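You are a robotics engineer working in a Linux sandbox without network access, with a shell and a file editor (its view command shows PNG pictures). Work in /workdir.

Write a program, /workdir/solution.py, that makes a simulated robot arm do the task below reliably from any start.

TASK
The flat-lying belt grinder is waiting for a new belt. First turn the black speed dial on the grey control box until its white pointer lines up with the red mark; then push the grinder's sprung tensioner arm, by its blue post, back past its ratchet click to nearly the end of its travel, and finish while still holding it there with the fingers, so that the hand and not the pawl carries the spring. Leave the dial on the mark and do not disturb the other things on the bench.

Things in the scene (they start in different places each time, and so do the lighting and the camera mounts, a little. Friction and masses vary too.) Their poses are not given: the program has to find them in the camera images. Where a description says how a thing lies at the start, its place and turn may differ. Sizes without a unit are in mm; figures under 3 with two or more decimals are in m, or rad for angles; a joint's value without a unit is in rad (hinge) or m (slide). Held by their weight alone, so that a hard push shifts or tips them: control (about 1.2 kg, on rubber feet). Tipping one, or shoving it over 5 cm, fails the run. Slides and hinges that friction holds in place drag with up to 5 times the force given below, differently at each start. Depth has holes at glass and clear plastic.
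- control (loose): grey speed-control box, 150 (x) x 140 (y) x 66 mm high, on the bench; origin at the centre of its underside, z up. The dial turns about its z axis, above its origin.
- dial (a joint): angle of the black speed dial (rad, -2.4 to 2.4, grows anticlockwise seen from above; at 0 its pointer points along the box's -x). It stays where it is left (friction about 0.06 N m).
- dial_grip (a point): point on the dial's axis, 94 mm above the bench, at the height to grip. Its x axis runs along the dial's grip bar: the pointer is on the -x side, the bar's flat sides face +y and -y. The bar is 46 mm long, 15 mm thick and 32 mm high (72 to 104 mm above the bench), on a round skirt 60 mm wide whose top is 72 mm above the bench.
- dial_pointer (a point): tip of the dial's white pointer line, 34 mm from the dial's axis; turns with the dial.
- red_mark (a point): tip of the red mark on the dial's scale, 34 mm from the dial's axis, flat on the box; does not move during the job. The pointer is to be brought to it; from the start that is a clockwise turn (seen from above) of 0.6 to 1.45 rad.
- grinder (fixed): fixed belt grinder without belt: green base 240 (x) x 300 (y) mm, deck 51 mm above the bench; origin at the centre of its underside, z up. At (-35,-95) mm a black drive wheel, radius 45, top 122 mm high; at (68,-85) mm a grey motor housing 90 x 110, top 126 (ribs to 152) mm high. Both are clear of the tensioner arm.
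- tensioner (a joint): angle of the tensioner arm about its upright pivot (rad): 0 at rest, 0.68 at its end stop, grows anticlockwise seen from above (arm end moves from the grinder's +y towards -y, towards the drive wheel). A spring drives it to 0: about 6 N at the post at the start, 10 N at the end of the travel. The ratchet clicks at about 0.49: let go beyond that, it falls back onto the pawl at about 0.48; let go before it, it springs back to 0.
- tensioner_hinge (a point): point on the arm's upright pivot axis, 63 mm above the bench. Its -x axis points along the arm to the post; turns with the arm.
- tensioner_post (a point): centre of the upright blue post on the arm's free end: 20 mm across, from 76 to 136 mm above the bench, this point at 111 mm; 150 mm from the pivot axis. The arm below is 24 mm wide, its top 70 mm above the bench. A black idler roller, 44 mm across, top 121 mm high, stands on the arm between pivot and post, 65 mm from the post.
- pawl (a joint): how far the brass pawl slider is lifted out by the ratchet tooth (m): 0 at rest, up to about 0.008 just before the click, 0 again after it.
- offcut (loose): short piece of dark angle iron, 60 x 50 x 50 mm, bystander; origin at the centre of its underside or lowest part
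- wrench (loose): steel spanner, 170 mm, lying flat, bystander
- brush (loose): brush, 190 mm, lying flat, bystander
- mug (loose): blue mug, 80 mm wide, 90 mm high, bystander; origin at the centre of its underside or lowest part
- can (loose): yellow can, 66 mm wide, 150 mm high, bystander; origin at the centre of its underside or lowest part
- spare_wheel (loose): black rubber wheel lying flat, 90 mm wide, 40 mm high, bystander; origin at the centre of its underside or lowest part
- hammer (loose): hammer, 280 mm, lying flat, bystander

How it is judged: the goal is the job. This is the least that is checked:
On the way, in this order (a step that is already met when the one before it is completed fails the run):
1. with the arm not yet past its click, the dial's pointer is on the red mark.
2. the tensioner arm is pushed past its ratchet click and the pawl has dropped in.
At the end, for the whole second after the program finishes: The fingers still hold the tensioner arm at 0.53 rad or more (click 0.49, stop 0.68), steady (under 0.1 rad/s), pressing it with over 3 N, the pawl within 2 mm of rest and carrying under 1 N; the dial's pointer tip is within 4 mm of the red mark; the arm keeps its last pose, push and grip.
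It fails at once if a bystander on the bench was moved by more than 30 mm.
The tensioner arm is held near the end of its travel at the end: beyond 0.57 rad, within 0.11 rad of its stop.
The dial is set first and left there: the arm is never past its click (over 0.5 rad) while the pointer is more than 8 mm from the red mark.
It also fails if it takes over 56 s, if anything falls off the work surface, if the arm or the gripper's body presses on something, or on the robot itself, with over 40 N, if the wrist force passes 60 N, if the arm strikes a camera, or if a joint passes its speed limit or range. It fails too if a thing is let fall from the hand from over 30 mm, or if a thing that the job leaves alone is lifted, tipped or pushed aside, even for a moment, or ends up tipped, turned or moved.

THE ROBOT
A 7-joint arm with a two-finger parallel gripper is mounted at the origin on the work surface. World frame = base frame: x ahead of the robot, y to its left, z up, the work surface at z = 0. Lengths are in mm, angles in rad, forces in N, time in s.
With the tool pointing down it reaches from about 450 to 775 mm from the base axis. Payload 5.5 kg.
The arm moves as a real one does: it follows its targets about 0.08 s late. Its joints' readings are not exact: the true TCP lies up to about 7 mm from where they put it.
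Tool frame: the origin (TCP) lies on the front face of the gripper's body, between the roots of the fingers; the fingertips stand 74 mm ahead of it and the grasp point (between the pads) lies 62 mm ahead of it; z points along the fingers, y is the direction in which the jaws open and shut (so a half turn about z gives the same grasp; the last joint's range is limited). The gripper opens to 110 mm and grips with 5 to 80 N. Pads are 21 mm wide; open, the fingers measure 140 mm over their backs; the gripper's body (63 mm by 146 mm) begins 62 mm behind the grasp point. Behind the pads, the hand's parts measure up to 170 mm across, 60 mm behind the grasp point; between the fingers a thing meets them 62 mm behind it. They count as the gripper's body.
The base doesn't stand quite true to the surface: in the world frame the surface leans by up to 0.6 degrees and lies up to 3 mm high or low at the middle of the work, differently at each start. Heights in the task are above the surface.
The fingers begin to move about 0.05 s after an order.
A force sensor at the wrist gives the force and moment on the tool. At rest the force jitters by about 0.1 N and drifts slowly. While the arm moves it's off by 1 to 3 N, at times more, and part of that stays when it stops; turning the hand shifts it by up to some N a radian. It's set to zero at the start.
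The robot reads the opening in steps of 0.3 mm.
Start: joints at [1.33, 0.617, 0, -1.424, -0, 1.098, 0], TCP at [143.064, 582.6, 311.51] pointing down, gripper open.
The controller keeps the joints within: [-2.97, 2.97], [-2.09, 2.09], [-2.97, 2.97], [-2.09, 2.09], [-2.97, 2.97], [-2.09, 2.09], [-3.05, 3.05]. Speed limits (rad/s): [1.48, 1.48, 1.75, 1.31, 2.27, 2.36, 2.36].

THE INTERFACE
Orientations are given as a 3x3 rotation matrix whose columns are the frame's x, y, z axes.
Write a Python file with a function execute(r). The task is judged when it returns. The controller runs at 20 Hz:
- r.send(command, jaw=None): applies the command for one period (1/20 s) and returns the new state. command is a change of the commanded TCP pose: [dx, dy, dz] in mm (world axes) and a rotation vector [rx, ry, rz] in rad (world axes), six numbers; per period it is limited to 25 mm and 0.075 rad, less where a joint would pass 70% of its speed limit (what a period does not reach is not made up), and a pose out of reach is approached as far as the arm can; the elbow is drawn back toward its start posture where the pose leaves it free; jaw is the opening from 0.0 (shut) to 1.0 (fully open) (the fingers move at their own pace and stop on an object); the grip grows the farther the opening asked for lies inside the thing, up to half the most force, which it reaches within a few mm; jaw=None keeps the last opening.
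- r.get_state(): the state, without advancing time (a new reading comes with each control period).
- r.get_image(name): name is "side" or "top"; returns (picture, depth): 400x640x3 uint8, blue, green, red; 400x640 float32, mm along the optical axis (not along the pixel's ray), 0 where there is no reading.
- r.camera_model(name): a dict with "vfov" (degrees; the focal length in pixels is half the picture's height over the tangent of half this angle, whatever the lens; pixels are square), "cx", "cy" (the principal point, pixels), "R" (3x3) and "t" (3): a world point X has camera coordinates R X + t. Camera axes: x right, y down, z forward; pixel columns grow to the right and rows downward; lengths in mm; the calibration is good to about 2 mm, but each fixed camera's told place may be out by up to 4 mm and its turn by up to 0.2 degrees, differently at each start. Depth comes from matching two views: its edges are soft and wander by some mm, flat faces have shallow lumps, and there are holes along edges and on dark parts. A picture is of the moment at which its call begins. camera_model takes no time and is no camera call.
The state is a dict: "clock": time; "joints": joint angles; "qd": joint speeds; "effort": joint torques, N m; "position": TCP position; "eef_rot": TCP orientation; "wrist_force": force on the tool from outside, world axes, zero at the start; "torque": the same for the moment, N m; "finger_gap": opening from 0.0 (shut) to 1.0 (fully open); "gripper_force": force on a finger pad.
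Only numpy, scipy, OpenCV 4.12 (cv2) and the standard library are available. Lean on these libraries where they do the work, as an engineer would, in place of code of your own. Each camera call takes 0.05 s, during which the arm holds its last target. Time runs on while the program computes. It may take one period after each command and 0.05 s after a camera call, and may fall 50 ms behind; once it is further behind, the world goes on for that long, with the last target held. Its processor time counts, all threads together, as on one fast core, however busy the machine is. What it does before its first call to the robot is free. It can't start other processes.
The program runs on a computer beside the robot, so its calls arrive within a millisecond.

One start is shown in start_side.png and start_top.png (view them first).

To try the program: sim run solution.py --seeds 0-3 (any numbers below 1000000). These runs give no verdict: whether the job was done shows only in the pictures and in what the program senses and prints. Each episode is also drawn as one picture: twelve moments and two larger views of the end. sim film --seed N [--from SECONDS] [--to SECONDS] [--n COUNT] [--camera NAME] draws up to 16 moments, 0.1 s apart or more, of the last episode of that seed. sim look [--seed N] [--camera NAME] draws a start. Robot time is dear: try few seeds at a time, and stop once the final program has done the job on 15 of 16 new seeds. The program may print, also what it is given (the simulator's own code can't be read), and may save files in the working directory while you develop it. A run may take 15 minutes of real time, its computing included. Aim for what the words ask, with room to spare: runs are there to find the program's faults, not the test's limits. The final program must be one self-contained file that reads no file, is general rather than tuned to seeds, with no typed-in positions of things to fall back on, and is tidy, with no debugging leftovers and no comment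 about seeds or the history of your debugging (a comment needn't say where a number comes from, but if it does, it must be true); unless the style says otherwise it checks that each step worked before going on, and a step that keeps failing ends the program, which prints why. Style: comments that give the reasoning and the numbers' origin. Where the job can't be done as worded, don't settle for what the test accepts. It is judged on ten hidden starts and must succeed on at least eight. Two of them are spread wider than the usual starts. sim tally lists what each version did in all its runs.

View /workdir/start_side.png

View /workdir/start_top.png

```bash
cd /workdir; ls -la; sim --help; sim run --help; sim look --help; nproc
```

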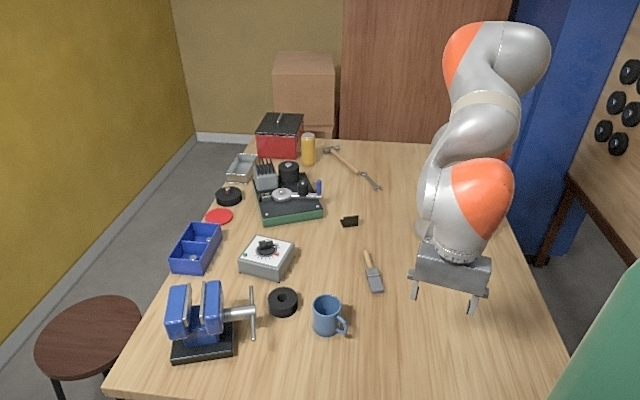

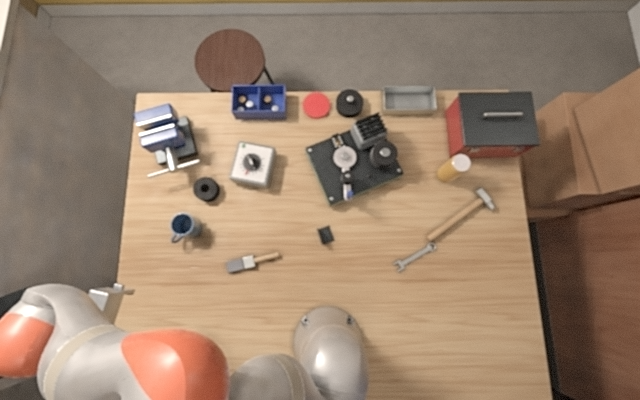

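```text
total 716
drwxr-xr-x  3 agent agent   4096 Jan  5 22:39 .
drwxr-xr-x 23 root  root    4096 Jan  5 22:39 ..
drwxr-xr-x  2 agent agent   4096 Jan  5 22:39 pics
-rw-r--r--  1 agent agent 375814 Jan  1  1970 start_side.png
-rw-r--r--  1 agent agent 343688 Jan  1  1970 start_top.png
usage: sim [-h] {run,look,film,tally} ...

positional arguments:
  {run,look,film,tally}

options:
  -h, --help            show this help message and exit
usage: sim run [-h] [--seeds SEEDS] [--film] program

positional arguments:
  program

options:
  -h, --help     show this help message and exit
  --seeds SEEDS
  --film
usage: sim look [-h] [--seed SEED] [--camera CAMERA]

options:
  -h, --help       show this help message and exit
  --seed SEED
  --camera CAMERA
4
```

```bash
cd /workdir; mkdir -p data; cat > cap.py <<'E'
import numpy as np, pickle, time
def execute(r):
    d={'state':r.get_state()}
    for n in ('top','side'):
        d[n]=[r.get_image(n) for _ in range(6)]
        d[n+'_m']=r.camera_model(n)
    tag='%d'%(abs(d['top_m']['t'][0])*1000)
    pickle.dump(d,open('/workdir/data/c%s.pkl'%tag,'wb'))
    print(tag,d['top_m'],d['side_m'],d['state'])
E
sim run cap.py --seeds 0-5; ls -lat data pics
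```

```text
seed 0: ran (1.9 s)
  peaks (forces smoothed over 0.04 s; joint_speed as a share of its limit): {'wrist_N': 0.02, 'joint_speed': 0.0}
  printed:
    31467 {'vfov': 62.32391184915226, 'cx': 320.0963863460468, 'cy': 197.627375657269, 'R': array([[-0.02468969, -0.99966628, -0.00759912],
           [-0.97906049,  0.02571584, -0.20193875],
           [ 0.20206677,  0.0024542 , -0.97936867]]), 't': array([  31.46743032,  495.39801215, 1134.94017751])} {'vfov': 54.474769908212494, 'cx': 316.77246319515285, 'cy': 206.81929782720587, 'R': array([[-0.98999779, -0.14027159,  0.01510797],
           [-0.09147215,  0.55665356, -0.82569344],
           [ 0.10741142, -0.81881664, -0.56391674]]), 't': array([ 485.74554828,  109.38616192, 1478.05882418])} {'clock': 0.0, 'joints': array([ 1.32999534e+00,  6.17297562e-01,  8.88459021e-06, -1.42439771e+00,
            5.05550017e-10,  1.09828780e+00,  8.67719816e-06]), 'qd': array([-0.00074219, -0.00024714, -0.00036335,  0.00016706,  0.00034807,
            0.0006515 ,  0.00015338]), 'effort': array([-1.06469977e-01, -6.04379056e+01, -4.29633180e-01,  2.45275318e+01,
           -6.21146661e-01,  2.16023878e-02,  4.07840116e-03]), 'position': array([143.0628108 , 582.60364095, 311.51243201]), 'eef_rot': array([[-2.38481669e-01, -9.71146925e-01,  3.78847474e-04],
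           [-9.71145665e-01,  2.38481970e-01,  1.56436845e-03],
           [-1.60957990e-03,  5.15711638e-06, -9.99998705e-01]]), 'wrist_force': array([0., 0., 0.]), 'torque': array([-0.00154132, -0.00099698, -0.00231839]), 'gripper_force': 0.0, 'finger_gap': 1.000579185520362}
seed 1: ran (1.9 s)
  peaks (forces smoothed over 0.04 s; joint_speed as a share of its limit): {'wrist_N': 0.03, 'joint_speed': 0.0}
  printed:
    52359 {'vfov': 62.32391184915226, 'cx': 320.0963863460468, 'cy': 197.627375657269, 'R': array([[-0.04083081, -0.99913973, -0.00725583],
           [-0.97856597,  0.04145494, -0.20171793],
           [ 0.20184519, -0.001136  , -0.97941678]]), 't': array([  52.35914053,  493.51538528, 1157.50766253])} {'vfov': 54.474769908212494, 'cx': 316.77246319515285, 'cy': 206.81929782720587, 'R': array([[-0.99341785, -0.11406156, -0.01053273],
           [-0.05584945,  0.56258864, -0.82484839],
           [ 0.10000909, -0.81883086, -0.56525587]]), 't': array([ 487.76068528,   82.9692287 , 1500.52069132])} {'clock': 0.0, 'joints': array([ 1.33000092e+00,  6.17302731e-01,  1.12689807e-06, -1.42440332e+00,
            1.64186228e-06,  1.09830262e+00, -2.26378800e-06]), 'qd': array([-0.00052963, -0.00025359,  0.00068744,  0.00039208,  0.00033201,
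            0.00075724,  0.00029672]), 'effort': array([-4.93423035e-01, -6.01678968e+01, -6.11481284e-01,  2.46600159e+01,
           -6.39316980e-01, -3.18689087e-03,  3.97011867e-03]), 'position': array([143.06183727, 582.59816596, 311.50732454]), 'eef_rot': array([[-2.38472498e-01, -9.71149178e-01,  3.75684986e-04],
           [-9.71147959e-01,  2.38472794e-01,  1.53878360e-03],
           [-1.58397907e-03,  2.11186069e-06, -9.99998746e-01]]), 'wrist_force': array([0., 0., 0.]), 'torque': array([ 0.00228781, -0.00523441,  0.00154865]), 'gripper_force': 0.0, 'finger_gap': 1.000579185520362}
seed 2: ran (1.9 s)
  peaks (forces smoothed over 0.04 s; joint_speed as a share of its limit): {'wrist_N': 0.03, 'joint_speed': 0.0}
  printed:
    73668 {'vfov': 62.32391184915226, 'cx': 320.0963863460468, 'cy': 197.627375657269, 'R': array([[-0.10803979, -0.99413764, -0.00421355],
           [-0.97248953,  0.10656509, -0.20714243],
           [ 0.2063771 , -0.01828199, -0.97830172]]), 't': array([  73.66886236,  493.03814595, 1156.63531014])} {'vfov': 54.474769908212494, 'cx': 316.77246319515285, 'cy': 206.81929782720587, 'R': array([[-0.98939369, -0.14525306,  0.00129381],
           [-0.08437328,  0.56741412, -0.81909851],
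           [ 0.11824244, -0.81052006, -0.57365142]]), 't': array([ 499.99628965,  106.0410047 , 1506.19501864])} {'clock': 0.0, 'joints': array([ 1.33000857e+00,  6.17302971e-01,  4.66832381e-06, -1.42439832e+00,
           -4.52431719e-06,  1.09830730e+00,  1.36688988e-06]), 'qd': array([ 4.10216580e-04, -1.70326966e-04,  7.28262547e-04, -1.01982002e-03,
            3.70438962e-04,  4.10464199e-05,  2.75844235e-04]), 'effort': array([-1.06653314e-02, -6.04980009e+01, -3.88319591e-01,  2.44980094e+01,
           -6.14594679e-01,  2.80635652e-02, -6.54449152e-04]), 'position': array([143.05694836, 582.60035989, 311.50896485]), 'eef_rot': array([[-2.38463068e-01, -9.71151493e-01,  3.79030712e-04],
           [-9.71150275e-01,  2.38463369e-01,  1.53805061e-03],
           [-1.58406509e-03, -1.32751337e-06, -9.99998745e-01]]), 'wrist_force': array([0., 0., 0.]), 'torque': array([ 0.00057618,  0.00300596, -0.00163716]), 'gripper_force': 0.0, 'finger_gap': 1.000579185520362}
seed 3: ran (1.9 s)
  peaks (forces smoothed over 0.04 s; joint_speed as a share of its limit): {'wrist_N': 0.05, 'joint_speed': 0.0}
  printed:
    36358 {'vfov': 62.32391184915226, 'cx': 320.0963863460468, 'cy': 197.627375657269, 'R': array([[ 0.02308254, -0.99968408, -0.00994668],
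           [-0.9823822 , -0.02083519, -0.18571782],
           [ 0.18545191,  0.01405828, -0.98255277]]), 't': array([  36.35804357,  476.8412985 , 1163.01354412])} {'vfov': 54.474769908212494, 'cx': 316.77246319515285, 'cy': 206.81929782720587, 'R': array([[-0.9906952 , -0.13608746, -0.00179523],
           [-0.07234139,  0.53771518, -0.84001733],
           [ 0.11528115, -0.83207126, -0.54255661]]), 't': array([ 470.38667669,  115.42576375, 1490.21849755])} {'clock': 0.0, 'joints': array([ 1.33000318e+00,  6.17301943e-01, -9.43496041e-07, -1.42439897e+00,
            9.21467731e-06,  1.09829944e+00,  3.10219663e-06]), 'qd': array([ 9.57412834e-05,  5.05572485e-04,  5.19830752e-05, -8.11955178e-05,
           -1.61694854e-04, -1.88268099e-05,  2.00721571e-04]), 'effort': array([ 5.30820759e-01, -6.04285739e+01, -1.24534377e-01,  2.45261653e+01,
           -5.89200571e-01,  2.38419537e-02,  4.86891478e-03]), 'position': array([143.06076383, 582.60090654, 311.50935154]), 'eef_rot': array([[-2.38480499e-01, -9.71147215e-01,  3.72283077e-04],
           [-9.71145981e-01,  2.38480789e-01,  1.54818428e-03],
           [-1.59229721e-03,  7.67054474e-06, -9.99998732e-01]]), 'wrist_force': array([0., 0., 0.]), 'torque': array([-0.00152264, -0.00211674, -0.00323687]), 'gripper_force': 0.0, 'finger_gap': 1.000579185520362}
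seed 4: ran (1.9 s)
  peaks (forces smoothed over 0.04 s; joint_speed as a share of its limit): {'wrist_N': 0.02, 'joint_speed': 0.0}
  printed:
    7385 {'vfov': 62.32391184915226, 'cx': 320.0963863460468, 'cy': 197.627375657269, 'R': array([[ 0.09083893, -0.99585169,  0.00526361],
           [-0.97450398, -0.08997802, -0.20553821],
           [ 0.20515919,  0.01354146, -0.97863494]]), 't': array([  -7.38531757,  499.72692777, 1162.53869611])} {'vfov': 54.474769908212494, 'cx': 316.77246319515285, 'cy': 206.81929782720587, 'R': array([[-0.99467567, -0.10248303,  0.01084173],
           [-0.06735242,  0.56684546, -0.8210663 ],
           [ 0.07799978, -0.81742489, -0.57072987]]), 't': array([ 464.9210877 ,  106.30513795, 1498.53058335])} {'clock': 0.0, 'joints': array([ 1.33000251e+00,  6.17302987e-01,  3.08212843e-06, -1.42439445e+00,
            2.74153394e-06,  1.09829918e+00, -9.02727336e-06]), 'qd': array([-3.46748743e-04, -3.67583938e-04, -2.64167104e-04,  6.76699418e-05,
            3.20742523e-04,  1.94629347e-04, -7.69806705e-05]), 'effort': array([-3.33294205e-01, -6.01572484e+01, -5.39248522e-01,  2.46656031e+01,
           -6.36510269e-01, -7.53396791e-04, -1.80807551e-03]), 'position': array([143.06072488, 582.60273885, 311.51033783]), 'eef_rot': array([[-2.38463320e-01, -9.71151432e-01,  3.76503712e-04],
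           [-9.71150193e-01,  2.38463617e-01,  1.55099092e-03],
           [-1.59602949e-03,  4.21279019e-06, -9.99998726e-01]]), 'wrist_force': array([0., 0., 0.]), 'torque': array([ 0.00601221, -0.00431822,  0.00645643]), 'gripper_force': 0.0, 'finger_gap': 1.000579185520362}
seed 5: ran (1.9 s)
  peaks (forces smoothed over 0.04 s; joint_speed as a share of its limit): {'wrist_N': 0.03, 'joint_speed': 0.0}
  printed:
    75459 {'vfov': 62.32391184915226, 'cx': 320.0963863460468, 'cy': 197.627375657269, 'R': array([[-0.1091252 , -0.99396332, -0.01134033],
           [-0.97417016,  0.1092072 , -0.19765194],
           [ 0.19769723, -0.0105214 , -0.98020667]]), 't': array([  75.45919922,  481.74376108, 1149.06769725])} {'vfov': 54.474769908212494, 'cx': 316.77246319515285, 'cy': 206.81929782720587, 'R': array([[-0.99244929, -0.12043111, -0.02325431],
           [-0.04856164,  0.55990039, -0.82713561],
           [ 0.11263296, -0.81976088, -0.56152108]]), 't': array([ 482.79745005,  102.38022639, 1494.5762539 ])} {'clock': 0.0, 'joints': array([ 1.33000351e+00,  6.17297029e-01,  1.57385452e-06, -1.42440756e+00,
            3.84887271e-06,  1.09829215e+00, -1.07420978e-05]), 'qd': array([-0.00020617, -0.00067832,  0.00021201, -0.00040067,  0.00027644,
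           -0.00111841, -0.00030557]), 'effort': array([-1.44747383e-01, -6.05412697e+01, -4.51861356e-01,  2.44735831e+01,
           -6.24110361e-01,  3.10502774e-02,  5.92949649e-03]), 'position': array([143.05989519, 582.59948039, 311.50923651]), 'eef_rot': array([[-2.38462362e-01, -9.71151667e-01,  3.76367053e-04],
           [-9.71150429e-01,  2.38462659e-01,  1.55090651e-03],
           [-1.59591493e-03,  4.32380394e-06, -9.99998727e-01]]), 'wrist_force': array([0., 0., 0.]), 'torque': array([-0.0005081 ,  0.00136003,  0.00218014]), 'gripper_force': 0.0, 'finger_gap': 1.000579185520362}
6 run
data:
total 126032
-rw-r--r-- 1 agent agent 21506462 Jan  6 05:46 c7385.pkl
drwxr-xr-x 2 agent agent     4096 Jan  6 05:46 .
-rw-r--r-- 1 agent agent 21506462 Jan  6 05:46 c75459.pkl
-rw-r--r-- 1 agent agent 21506462 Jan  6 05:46 c52359.pkl
-rw-r--r-- 1 agent agent 21506462 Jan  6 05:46 c31467.pkl
-rw-r--r-- 1 agent agent 21506462 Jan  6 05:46 c36358.pkl
-rw-r--r-- 1 agent agent 21506462 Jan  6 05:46 c73668.pkl
drwxr-xr-x 4 agent agent     4096 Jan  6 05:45 ..

pics:
total 8
drwxr-xr-x 4 agent agent 4096 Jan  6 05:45 ..
drwxr-xr-x 2 agent agent 4096 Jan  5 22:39 .
```

```bash
cd /workdir; i=0; for t in 31467 52359 73668 36358 7385 75459; do mv data/c$t.pkl data/s$i.pkl; i=$((i+1)); done
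cat > v.py <<'E'
import numpy as np, pickle, cv2
def cloud(d,m):
    f=200/np.tan(np.radians(m['vfov'])/2)
    v,u=np.mgrid[:400,:640]
    P=np.dstack([(u-m['cx'])/f*d,(v-m['cy'])/f*d,d])
    return (P-m['t'])@m['R']
if __name__=='__main__':
  for n,box in (('top',(200,100,440,230)),('side',(210,150,370,300))):
    rows=[]
    for s in range(3):
        D=pickle.load(open(f'data/s{s}.pkl','rb'))
        im=np.mean([a for a,b in D[n]],0).astype('u1'); ds=np.array([b for a,b in D[n]])
        print(np.std([a for a,b in D[n]],0).mean(), np.median(ds.std(0)))
        d=ds.sum(0)/np.maximum((ds>0).sum(0),1)
        z=cloud(d,D[n+'_m'])[...,2]
        c=cv2.applyColorMap(np.clip((z+10)*1.6,0,255).astype('u1'),cv2.COLORMAP_TURBO); c[d==0]=0
        x0,y0,x1,y1=box
        rows.append(np.hstack([cv2.resize(a[y0:y1,x0:x1],None,fx=4,fy=4,interpolation=cv2.INTER_CUBIC if a is im else 0) for a in (im,c)]))
    cv2.imwrite(n+'.png',np.vstack(rows))
E
python3 v.py
```

View /workdir/top.png

View /workdir/side.png

```text
1.6941470164275645 2.5361538
1.7060351759467018 2.6266398
2.0411516610642124 2.631565
2.1379508575221666 4.1142282
2.463101276003967 4.1053543
1.9772744470760342 4.4341106
```

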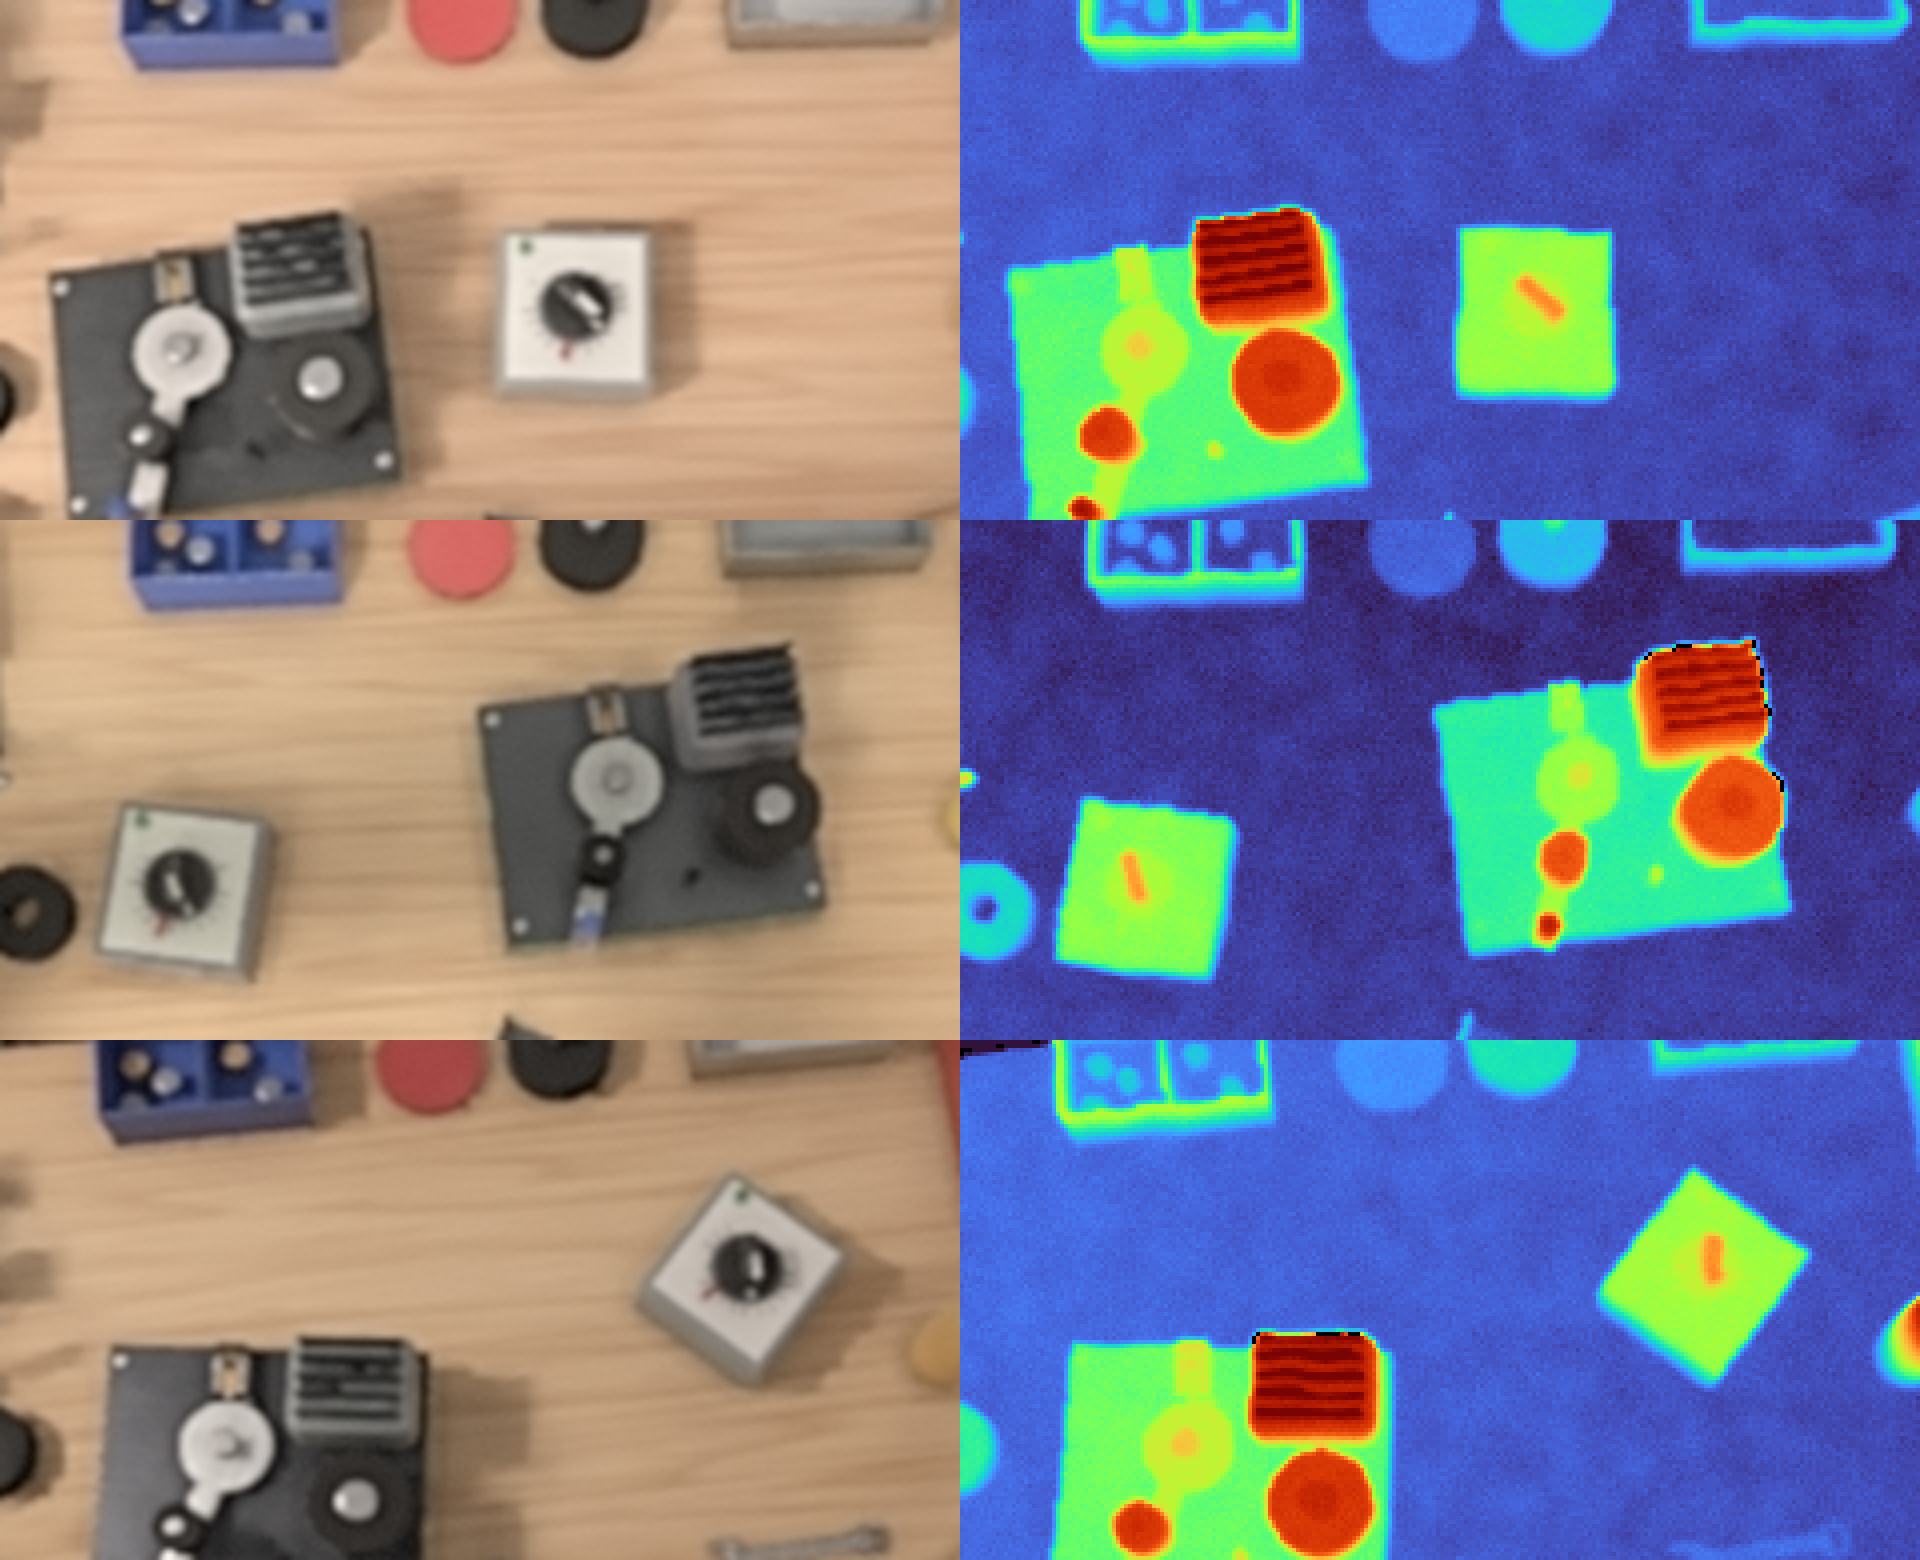

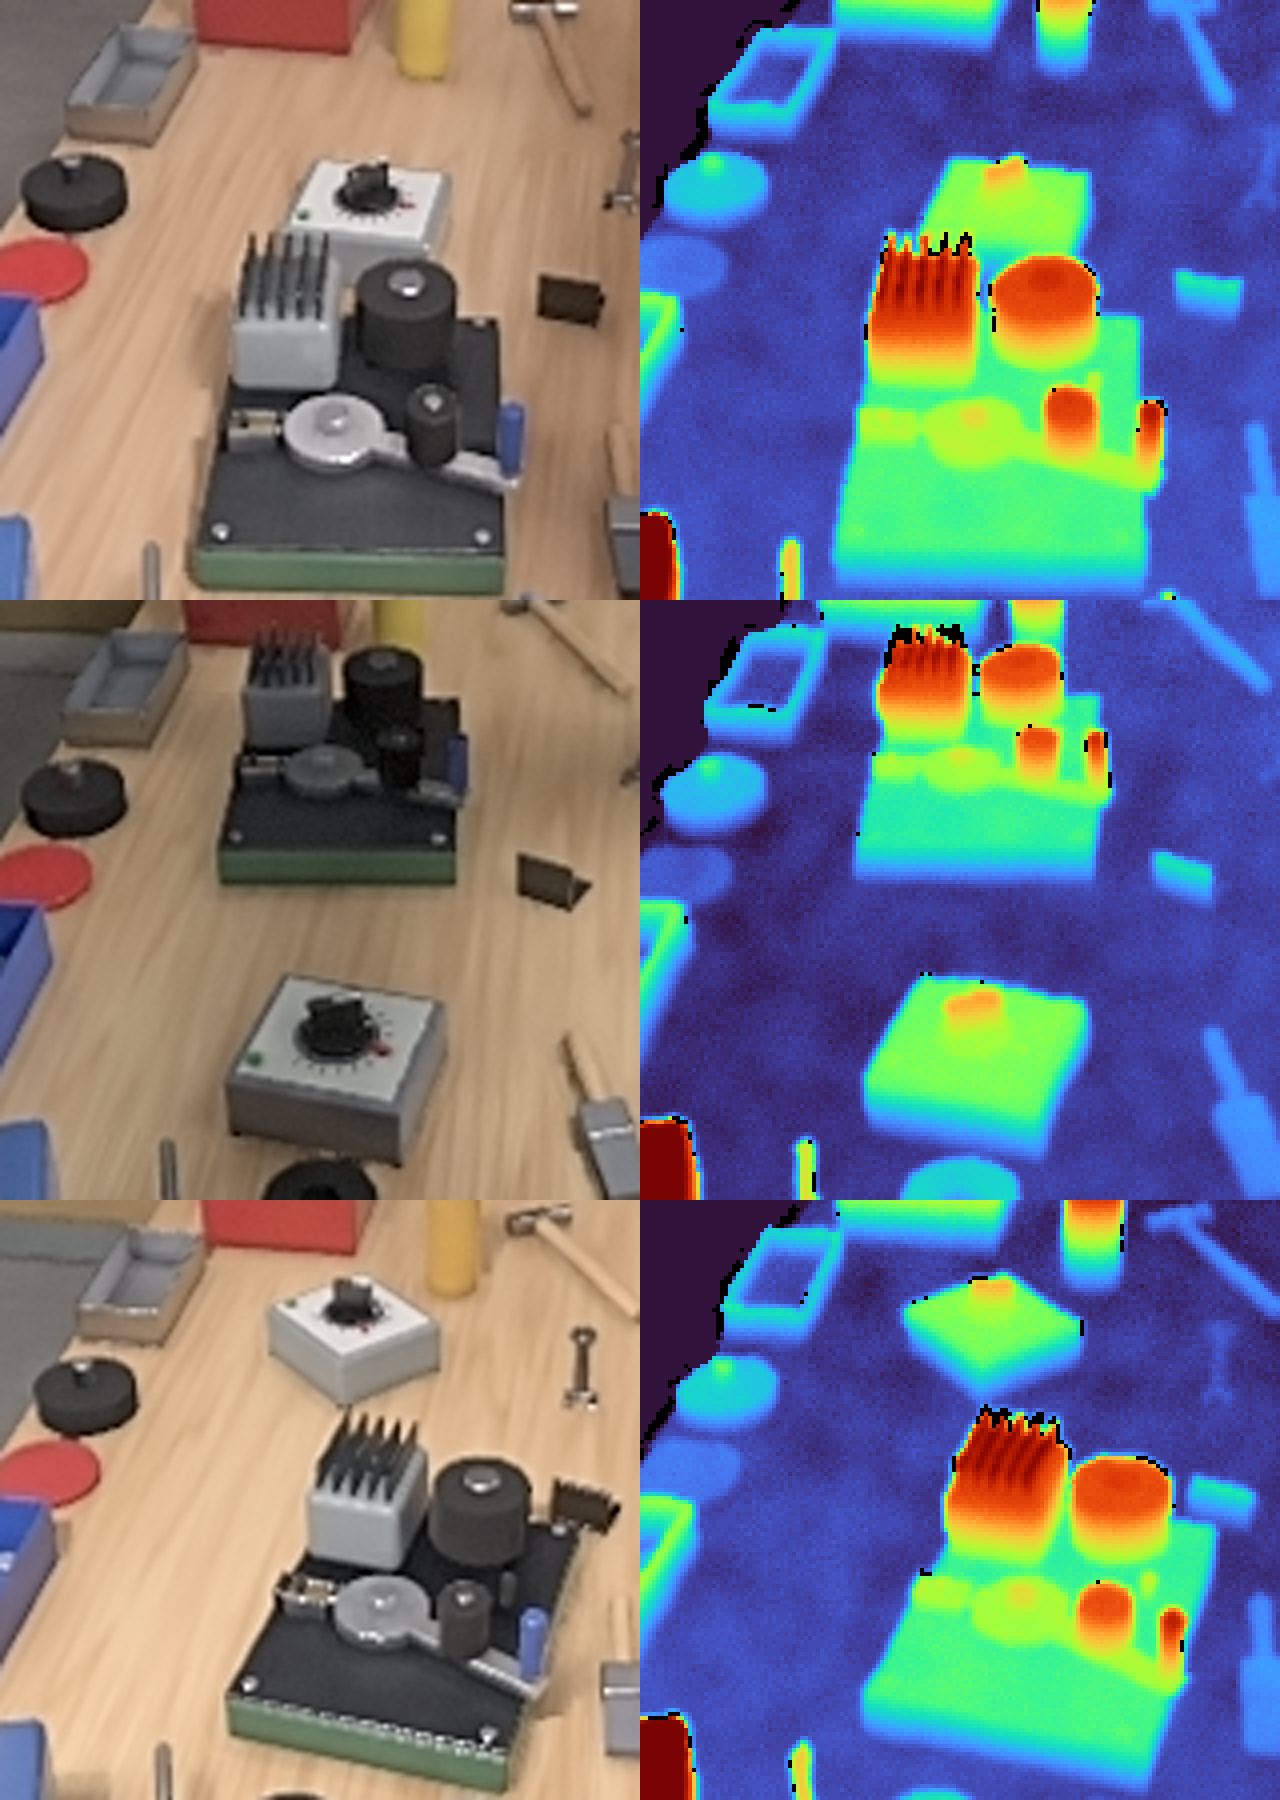

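```bash
cd /workdir; cat > v2.py <<'E'
import numpy as np, pickle, cv2
from v import cloud
from scipy import ndimage as ndi
class V:
    def __init__(s,fr,m):
        s.m=m; s.f=200/np.tan(np.radians(m['vfov'])/2)
        s.im=np.mean([a for a,b in fr],0).astype('f4'); ds=np.array([b for a,b in fr])
        s.d=ds.sum(0)/np.maximum((ds>0).sum(0),1); s.P=P=cloud(s.d,m)
        k=(s.d>0)&(P[...,0]>300)&(P[...,0]<800)&(abs(P[...,1])<500)&(abs(P[...,2])<20)
        Q=P[k]; A=np.c_[Q[:,:2],np.ones(len(Q))]; w=np.ones(len(Q),bool)
        for t in (8,5,4,4):
            c=np.linalg.lstsq(A[w],Q[w,2],rcond=None)[0]; w=abs(A@c-Q[:,2])<t
        s.c=c; s.h=P[...,2]-P[...,:2]@c[:2]-c[2]; s.h[s.d==0]=-99
    def samp(s,X,Y,h,img=None):
        P=np.dstack([X,Y,h+X*s.c[0]+Y*s.c[1]+s.c[2]])@s.m['R'].T+s.m['t']
        return cv2.remap(s.im if img is None else img,(P[...,0]/P[...,2]*s.f+s.m['cx']).astype('f4'),(P[...,1]/P[...,2]*s.f+s.m['cy']).astype('f4'),cv2.INTER_CUBIC)
G=[];B=[]
for i in range(6):
    D=pickle.load(open(f'data/s{i}.pkl','rb')); v=V(D['top'],D['top_m']); w=V(D['side'],D['side_m'])
    print(i,v.c,v.c@[600,0,1],w.c,w.c@[600,0,1], -v.m['R'].T@v.m['t'])
    k=(v.h>30)&(v.h<170)&(v.P[...,0]>250)
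    L,n=ndi.label(k)
    for j in range(1,n+1):
        q=(L==j)
        if q.sum()<600: continue
        hh=np.median(v.h[q]); qq=q&(abs(v.h-hh)<10)
        (cx,cy),(a,b),t=cv2.minAreaRect(v.P[qq][:,:2].astype('f4'))
        if t>45: t-=90;a,b=b,a
        print('   ',q.sum(),np.round([hh,cx,cy,a,b,t],1))
        t=np.radians(t)
        def grid(R,n):
            yy,xx=np.meshgrid(np.linspace(R,-R,n),np.linspace(R,-R,n))
            return cx+xx*np.cos(t)-yy*np.sin(t),cy+xx*np.sin(t)+yy*np.cos(t)
        if 220<a<270 and 280<b<330: G.append(v.samp(*grid(170,600),70))
        if 130<a<170 and 130<b<170 and 60<hh<72: B.append(np.vstack([u.samp(*grid(80,320),z) for u in (v,w) for z in (68,104)]))
cv2.imwrite('g.png',np.vstack([np.hstack(G[:3]),np.hstack(G[3:])])); cv2.imwrite('b.png',np.hstack(B))
E
python3 v2.py
```

View /workdir/g.png

View /workdir/b.png

```text
0 [-8.28087829e-04  7.02669413e-03  3.66574443e+00] 3.1688917279113933 [-0.00370076  0.00612414  3.41554351] 1.1950880196866933 [ 256.46784029   15.93198807 1211.80403316]
    4917 [7.7300e+01 9.0000e+02 1.1485e+03 7.3420e+02 2.0100e+01 1.1000e+00]
    2917 [ 8.5900e+01  7.4190e+02 -1.0905e+03  3.8080e+02  5.3800e+01 -1.0000e+00]
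    783 [ 48.9 893.8 251.3 124.  209.2   1.2]
    5348 [ 1.417e+02  7.634e+02 -6.125e+02  2.051e+02  2.665e+02  1.000e-01]
    2506 [136.2 754.1 584.4 154.5 136.5  18.2]
    5637 [ 54.1 522.4 250.7 258.2 304.7  10.6]
    1621 [ 64.2 568.3 -66.3 150.3 136.2  -3.2]
1 [-9.71399211e-03  3.17762998e-03  3.93606043e+00] -1.8923348333707932 [-9.64444271e-03 -2.43796408e-03  3.94456616e+00] -1.842099461459762 [ 251.43787471   33.1703751  1233.61323976]
    6170 [  82.   863.8 1163.9  991.9  108.2    7.1]
    3177 [   93.3   747.7 -1089.    428.     91.     -5.7]
    5078 [ 141.2  757.6 -603.8  206.4  265.1   -1.4]
    758 [ 4.870e+01  8.894e+02  2.585e+02  1.270e+02  2.088e+02 -4.000e-01]
    2540 [132.5 747.1 592.6 157.2 141.2  17.4]
    5322 [  52.8  600.  -136.9  271.6  312.4    5.3]
    1642 [ 64.3 528.5 302.4 150.4 140.8 -10.8]
2 [3.91516935e-03 7.22204218e-03 4.38670352e+00] 6.735805124333625 [ 0.00360207  0.00649191 -1.94177321] 0.21947073634526815 [ 248.73056302   41.84192503 1233.97784244]
    4266 [  63.7  811.6 1145.   942.1   35.2    1.8]
    3549 [  101.9   728.9 -1098.3   390.1    49.3     4. ]
    4989 [ 140.9  763.9 -608.8  205.4  264.8   -0. ]
    733 [4.840e+01 8.929e+02 2.519e+02 1.267e+02 2.038e+02 7.000e-01]
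    2463 [135.9 751.4 581.  154.1 136.2  16. ]
    1529 [  63.8  620.4 -238.5  148.2  134.4  -44.3]
    5484 [ 54.  482.4 220.3 250.5 299.   -4.1]
3 [ 9.40773777e-03  6.69316038e-04 -5.75988011e+00] -0.11523745010820363 [ 1.26586095e-02 -9.54032726e-04 -4.76983083e+00] 2.825334862531399 [ 251.91808157   29.93166689 1231.64175416]
    7404 [ 8.9500e+01  7.4700e+02  1.1467e+03  9.9330e+02  9.2000e+00 -1.0000e-01]
    749 [ 48.5 892.3 249.5 126.9 207.2   1. ]
    1712 [   66.3   777.6 -1094.4   355.4    77.2    -7.4]
    5383 [ 141.6  759.6 -614.6  205.8  265.8   -1. ]
    2455 [133.7 749.9 582.7 155.2 144.   17.5]
    1555 [ 64.1 623.1 116.1 145.9 139.   -5.2]
    5548 [  53.2  558.3 -213.8  275.6  307.7  -14. ]
4 [-0.00763459 -0.0023068   0.62027374] -3.960479584370143 [-7.05757686e-03 -3.77719618e-04  4.10772085e+00] -0.12682527227860696 [ 249.1512604    21.86728452 1240.45283527]
    6888 [ 8.9800e+01  7.6310e+02  1.1484e+03  9.2890e+02  1.0200e+01 -3.0000e-01]
    714 [ 4.880e+01  8.915e+02  2.501e+02  1.247e+02  2.091e+02 -1.000e-01]
    2421 [131.8 751.7 586.4 156.8 142.   16.8]
    5703 [ 141.9  719.9 -567.   280.5  365.2    1.7]
    1971 [ 7.020e+01  7.363e+02 -1.096e+03  3.800e+02  5.190e+01 -1.000e+00]
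    5135 [ 54.  610.5 151.2 260.1 302.8   7.8]
    1581 [  64.   592.3 -204.4  147.3  139.7    4.8]
5 [-1.16047365e-03  8.96588761e-03 -1.49214015e+00] -2.1884243364924028 [-1.73275691e-04  9.44836525e-03  7.06273583e-01] 0.6023081679629085 [ 250.36739739   34.48359053 1222.39713811]
    4223 [6.4900e+01 7.9000e+02 1.1469e+03 9.4790e+02 2.1700e+01 7.0000e-01]
    3512 [   98.8   734.2 -1098.8   415.6    76.4    -2.5]
    5102 [ 141.4  757.7 -613.4  206.6  268.8   -1.3]
    780 [4.870e+01 8.901e+02 2.499e+02 1.229e+02 2.085e+02 4.000e-01]
    2558 [132.9 750.9 582.4 154.2 141.8  17.4]
    1604 [  64.   550.6 -274.   135.1  147.4   44.5]
    5423 [ 53.4 524.5 111.5 263.6 297.3   1.4]
Traceback (most recent call last):
  File "/workdir/v2.py", line 36, in <module>
    cv2.imwrite('g.png',np.vstack([np.hstack(G[:3]),np.hstack(G[3:])])); cv2.imwrite('b.png',np.hstack(B))
                        ~~~~~~~~~^^^^^^^^^^^^^^^^^^^^^^^^^^^^^^^^^^^^^
ValueError: all the input array dimensions except for the concatenation axis must match exactly, but along dimension 1, the array at index 0 has size 1800 and the array at index 1 has size 600
```

```text
The path /workdir/g.png does not exist. Please provide a valid path.
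```

```text
The path /workdir/b.png does not exist. Please provide a valid path.
```

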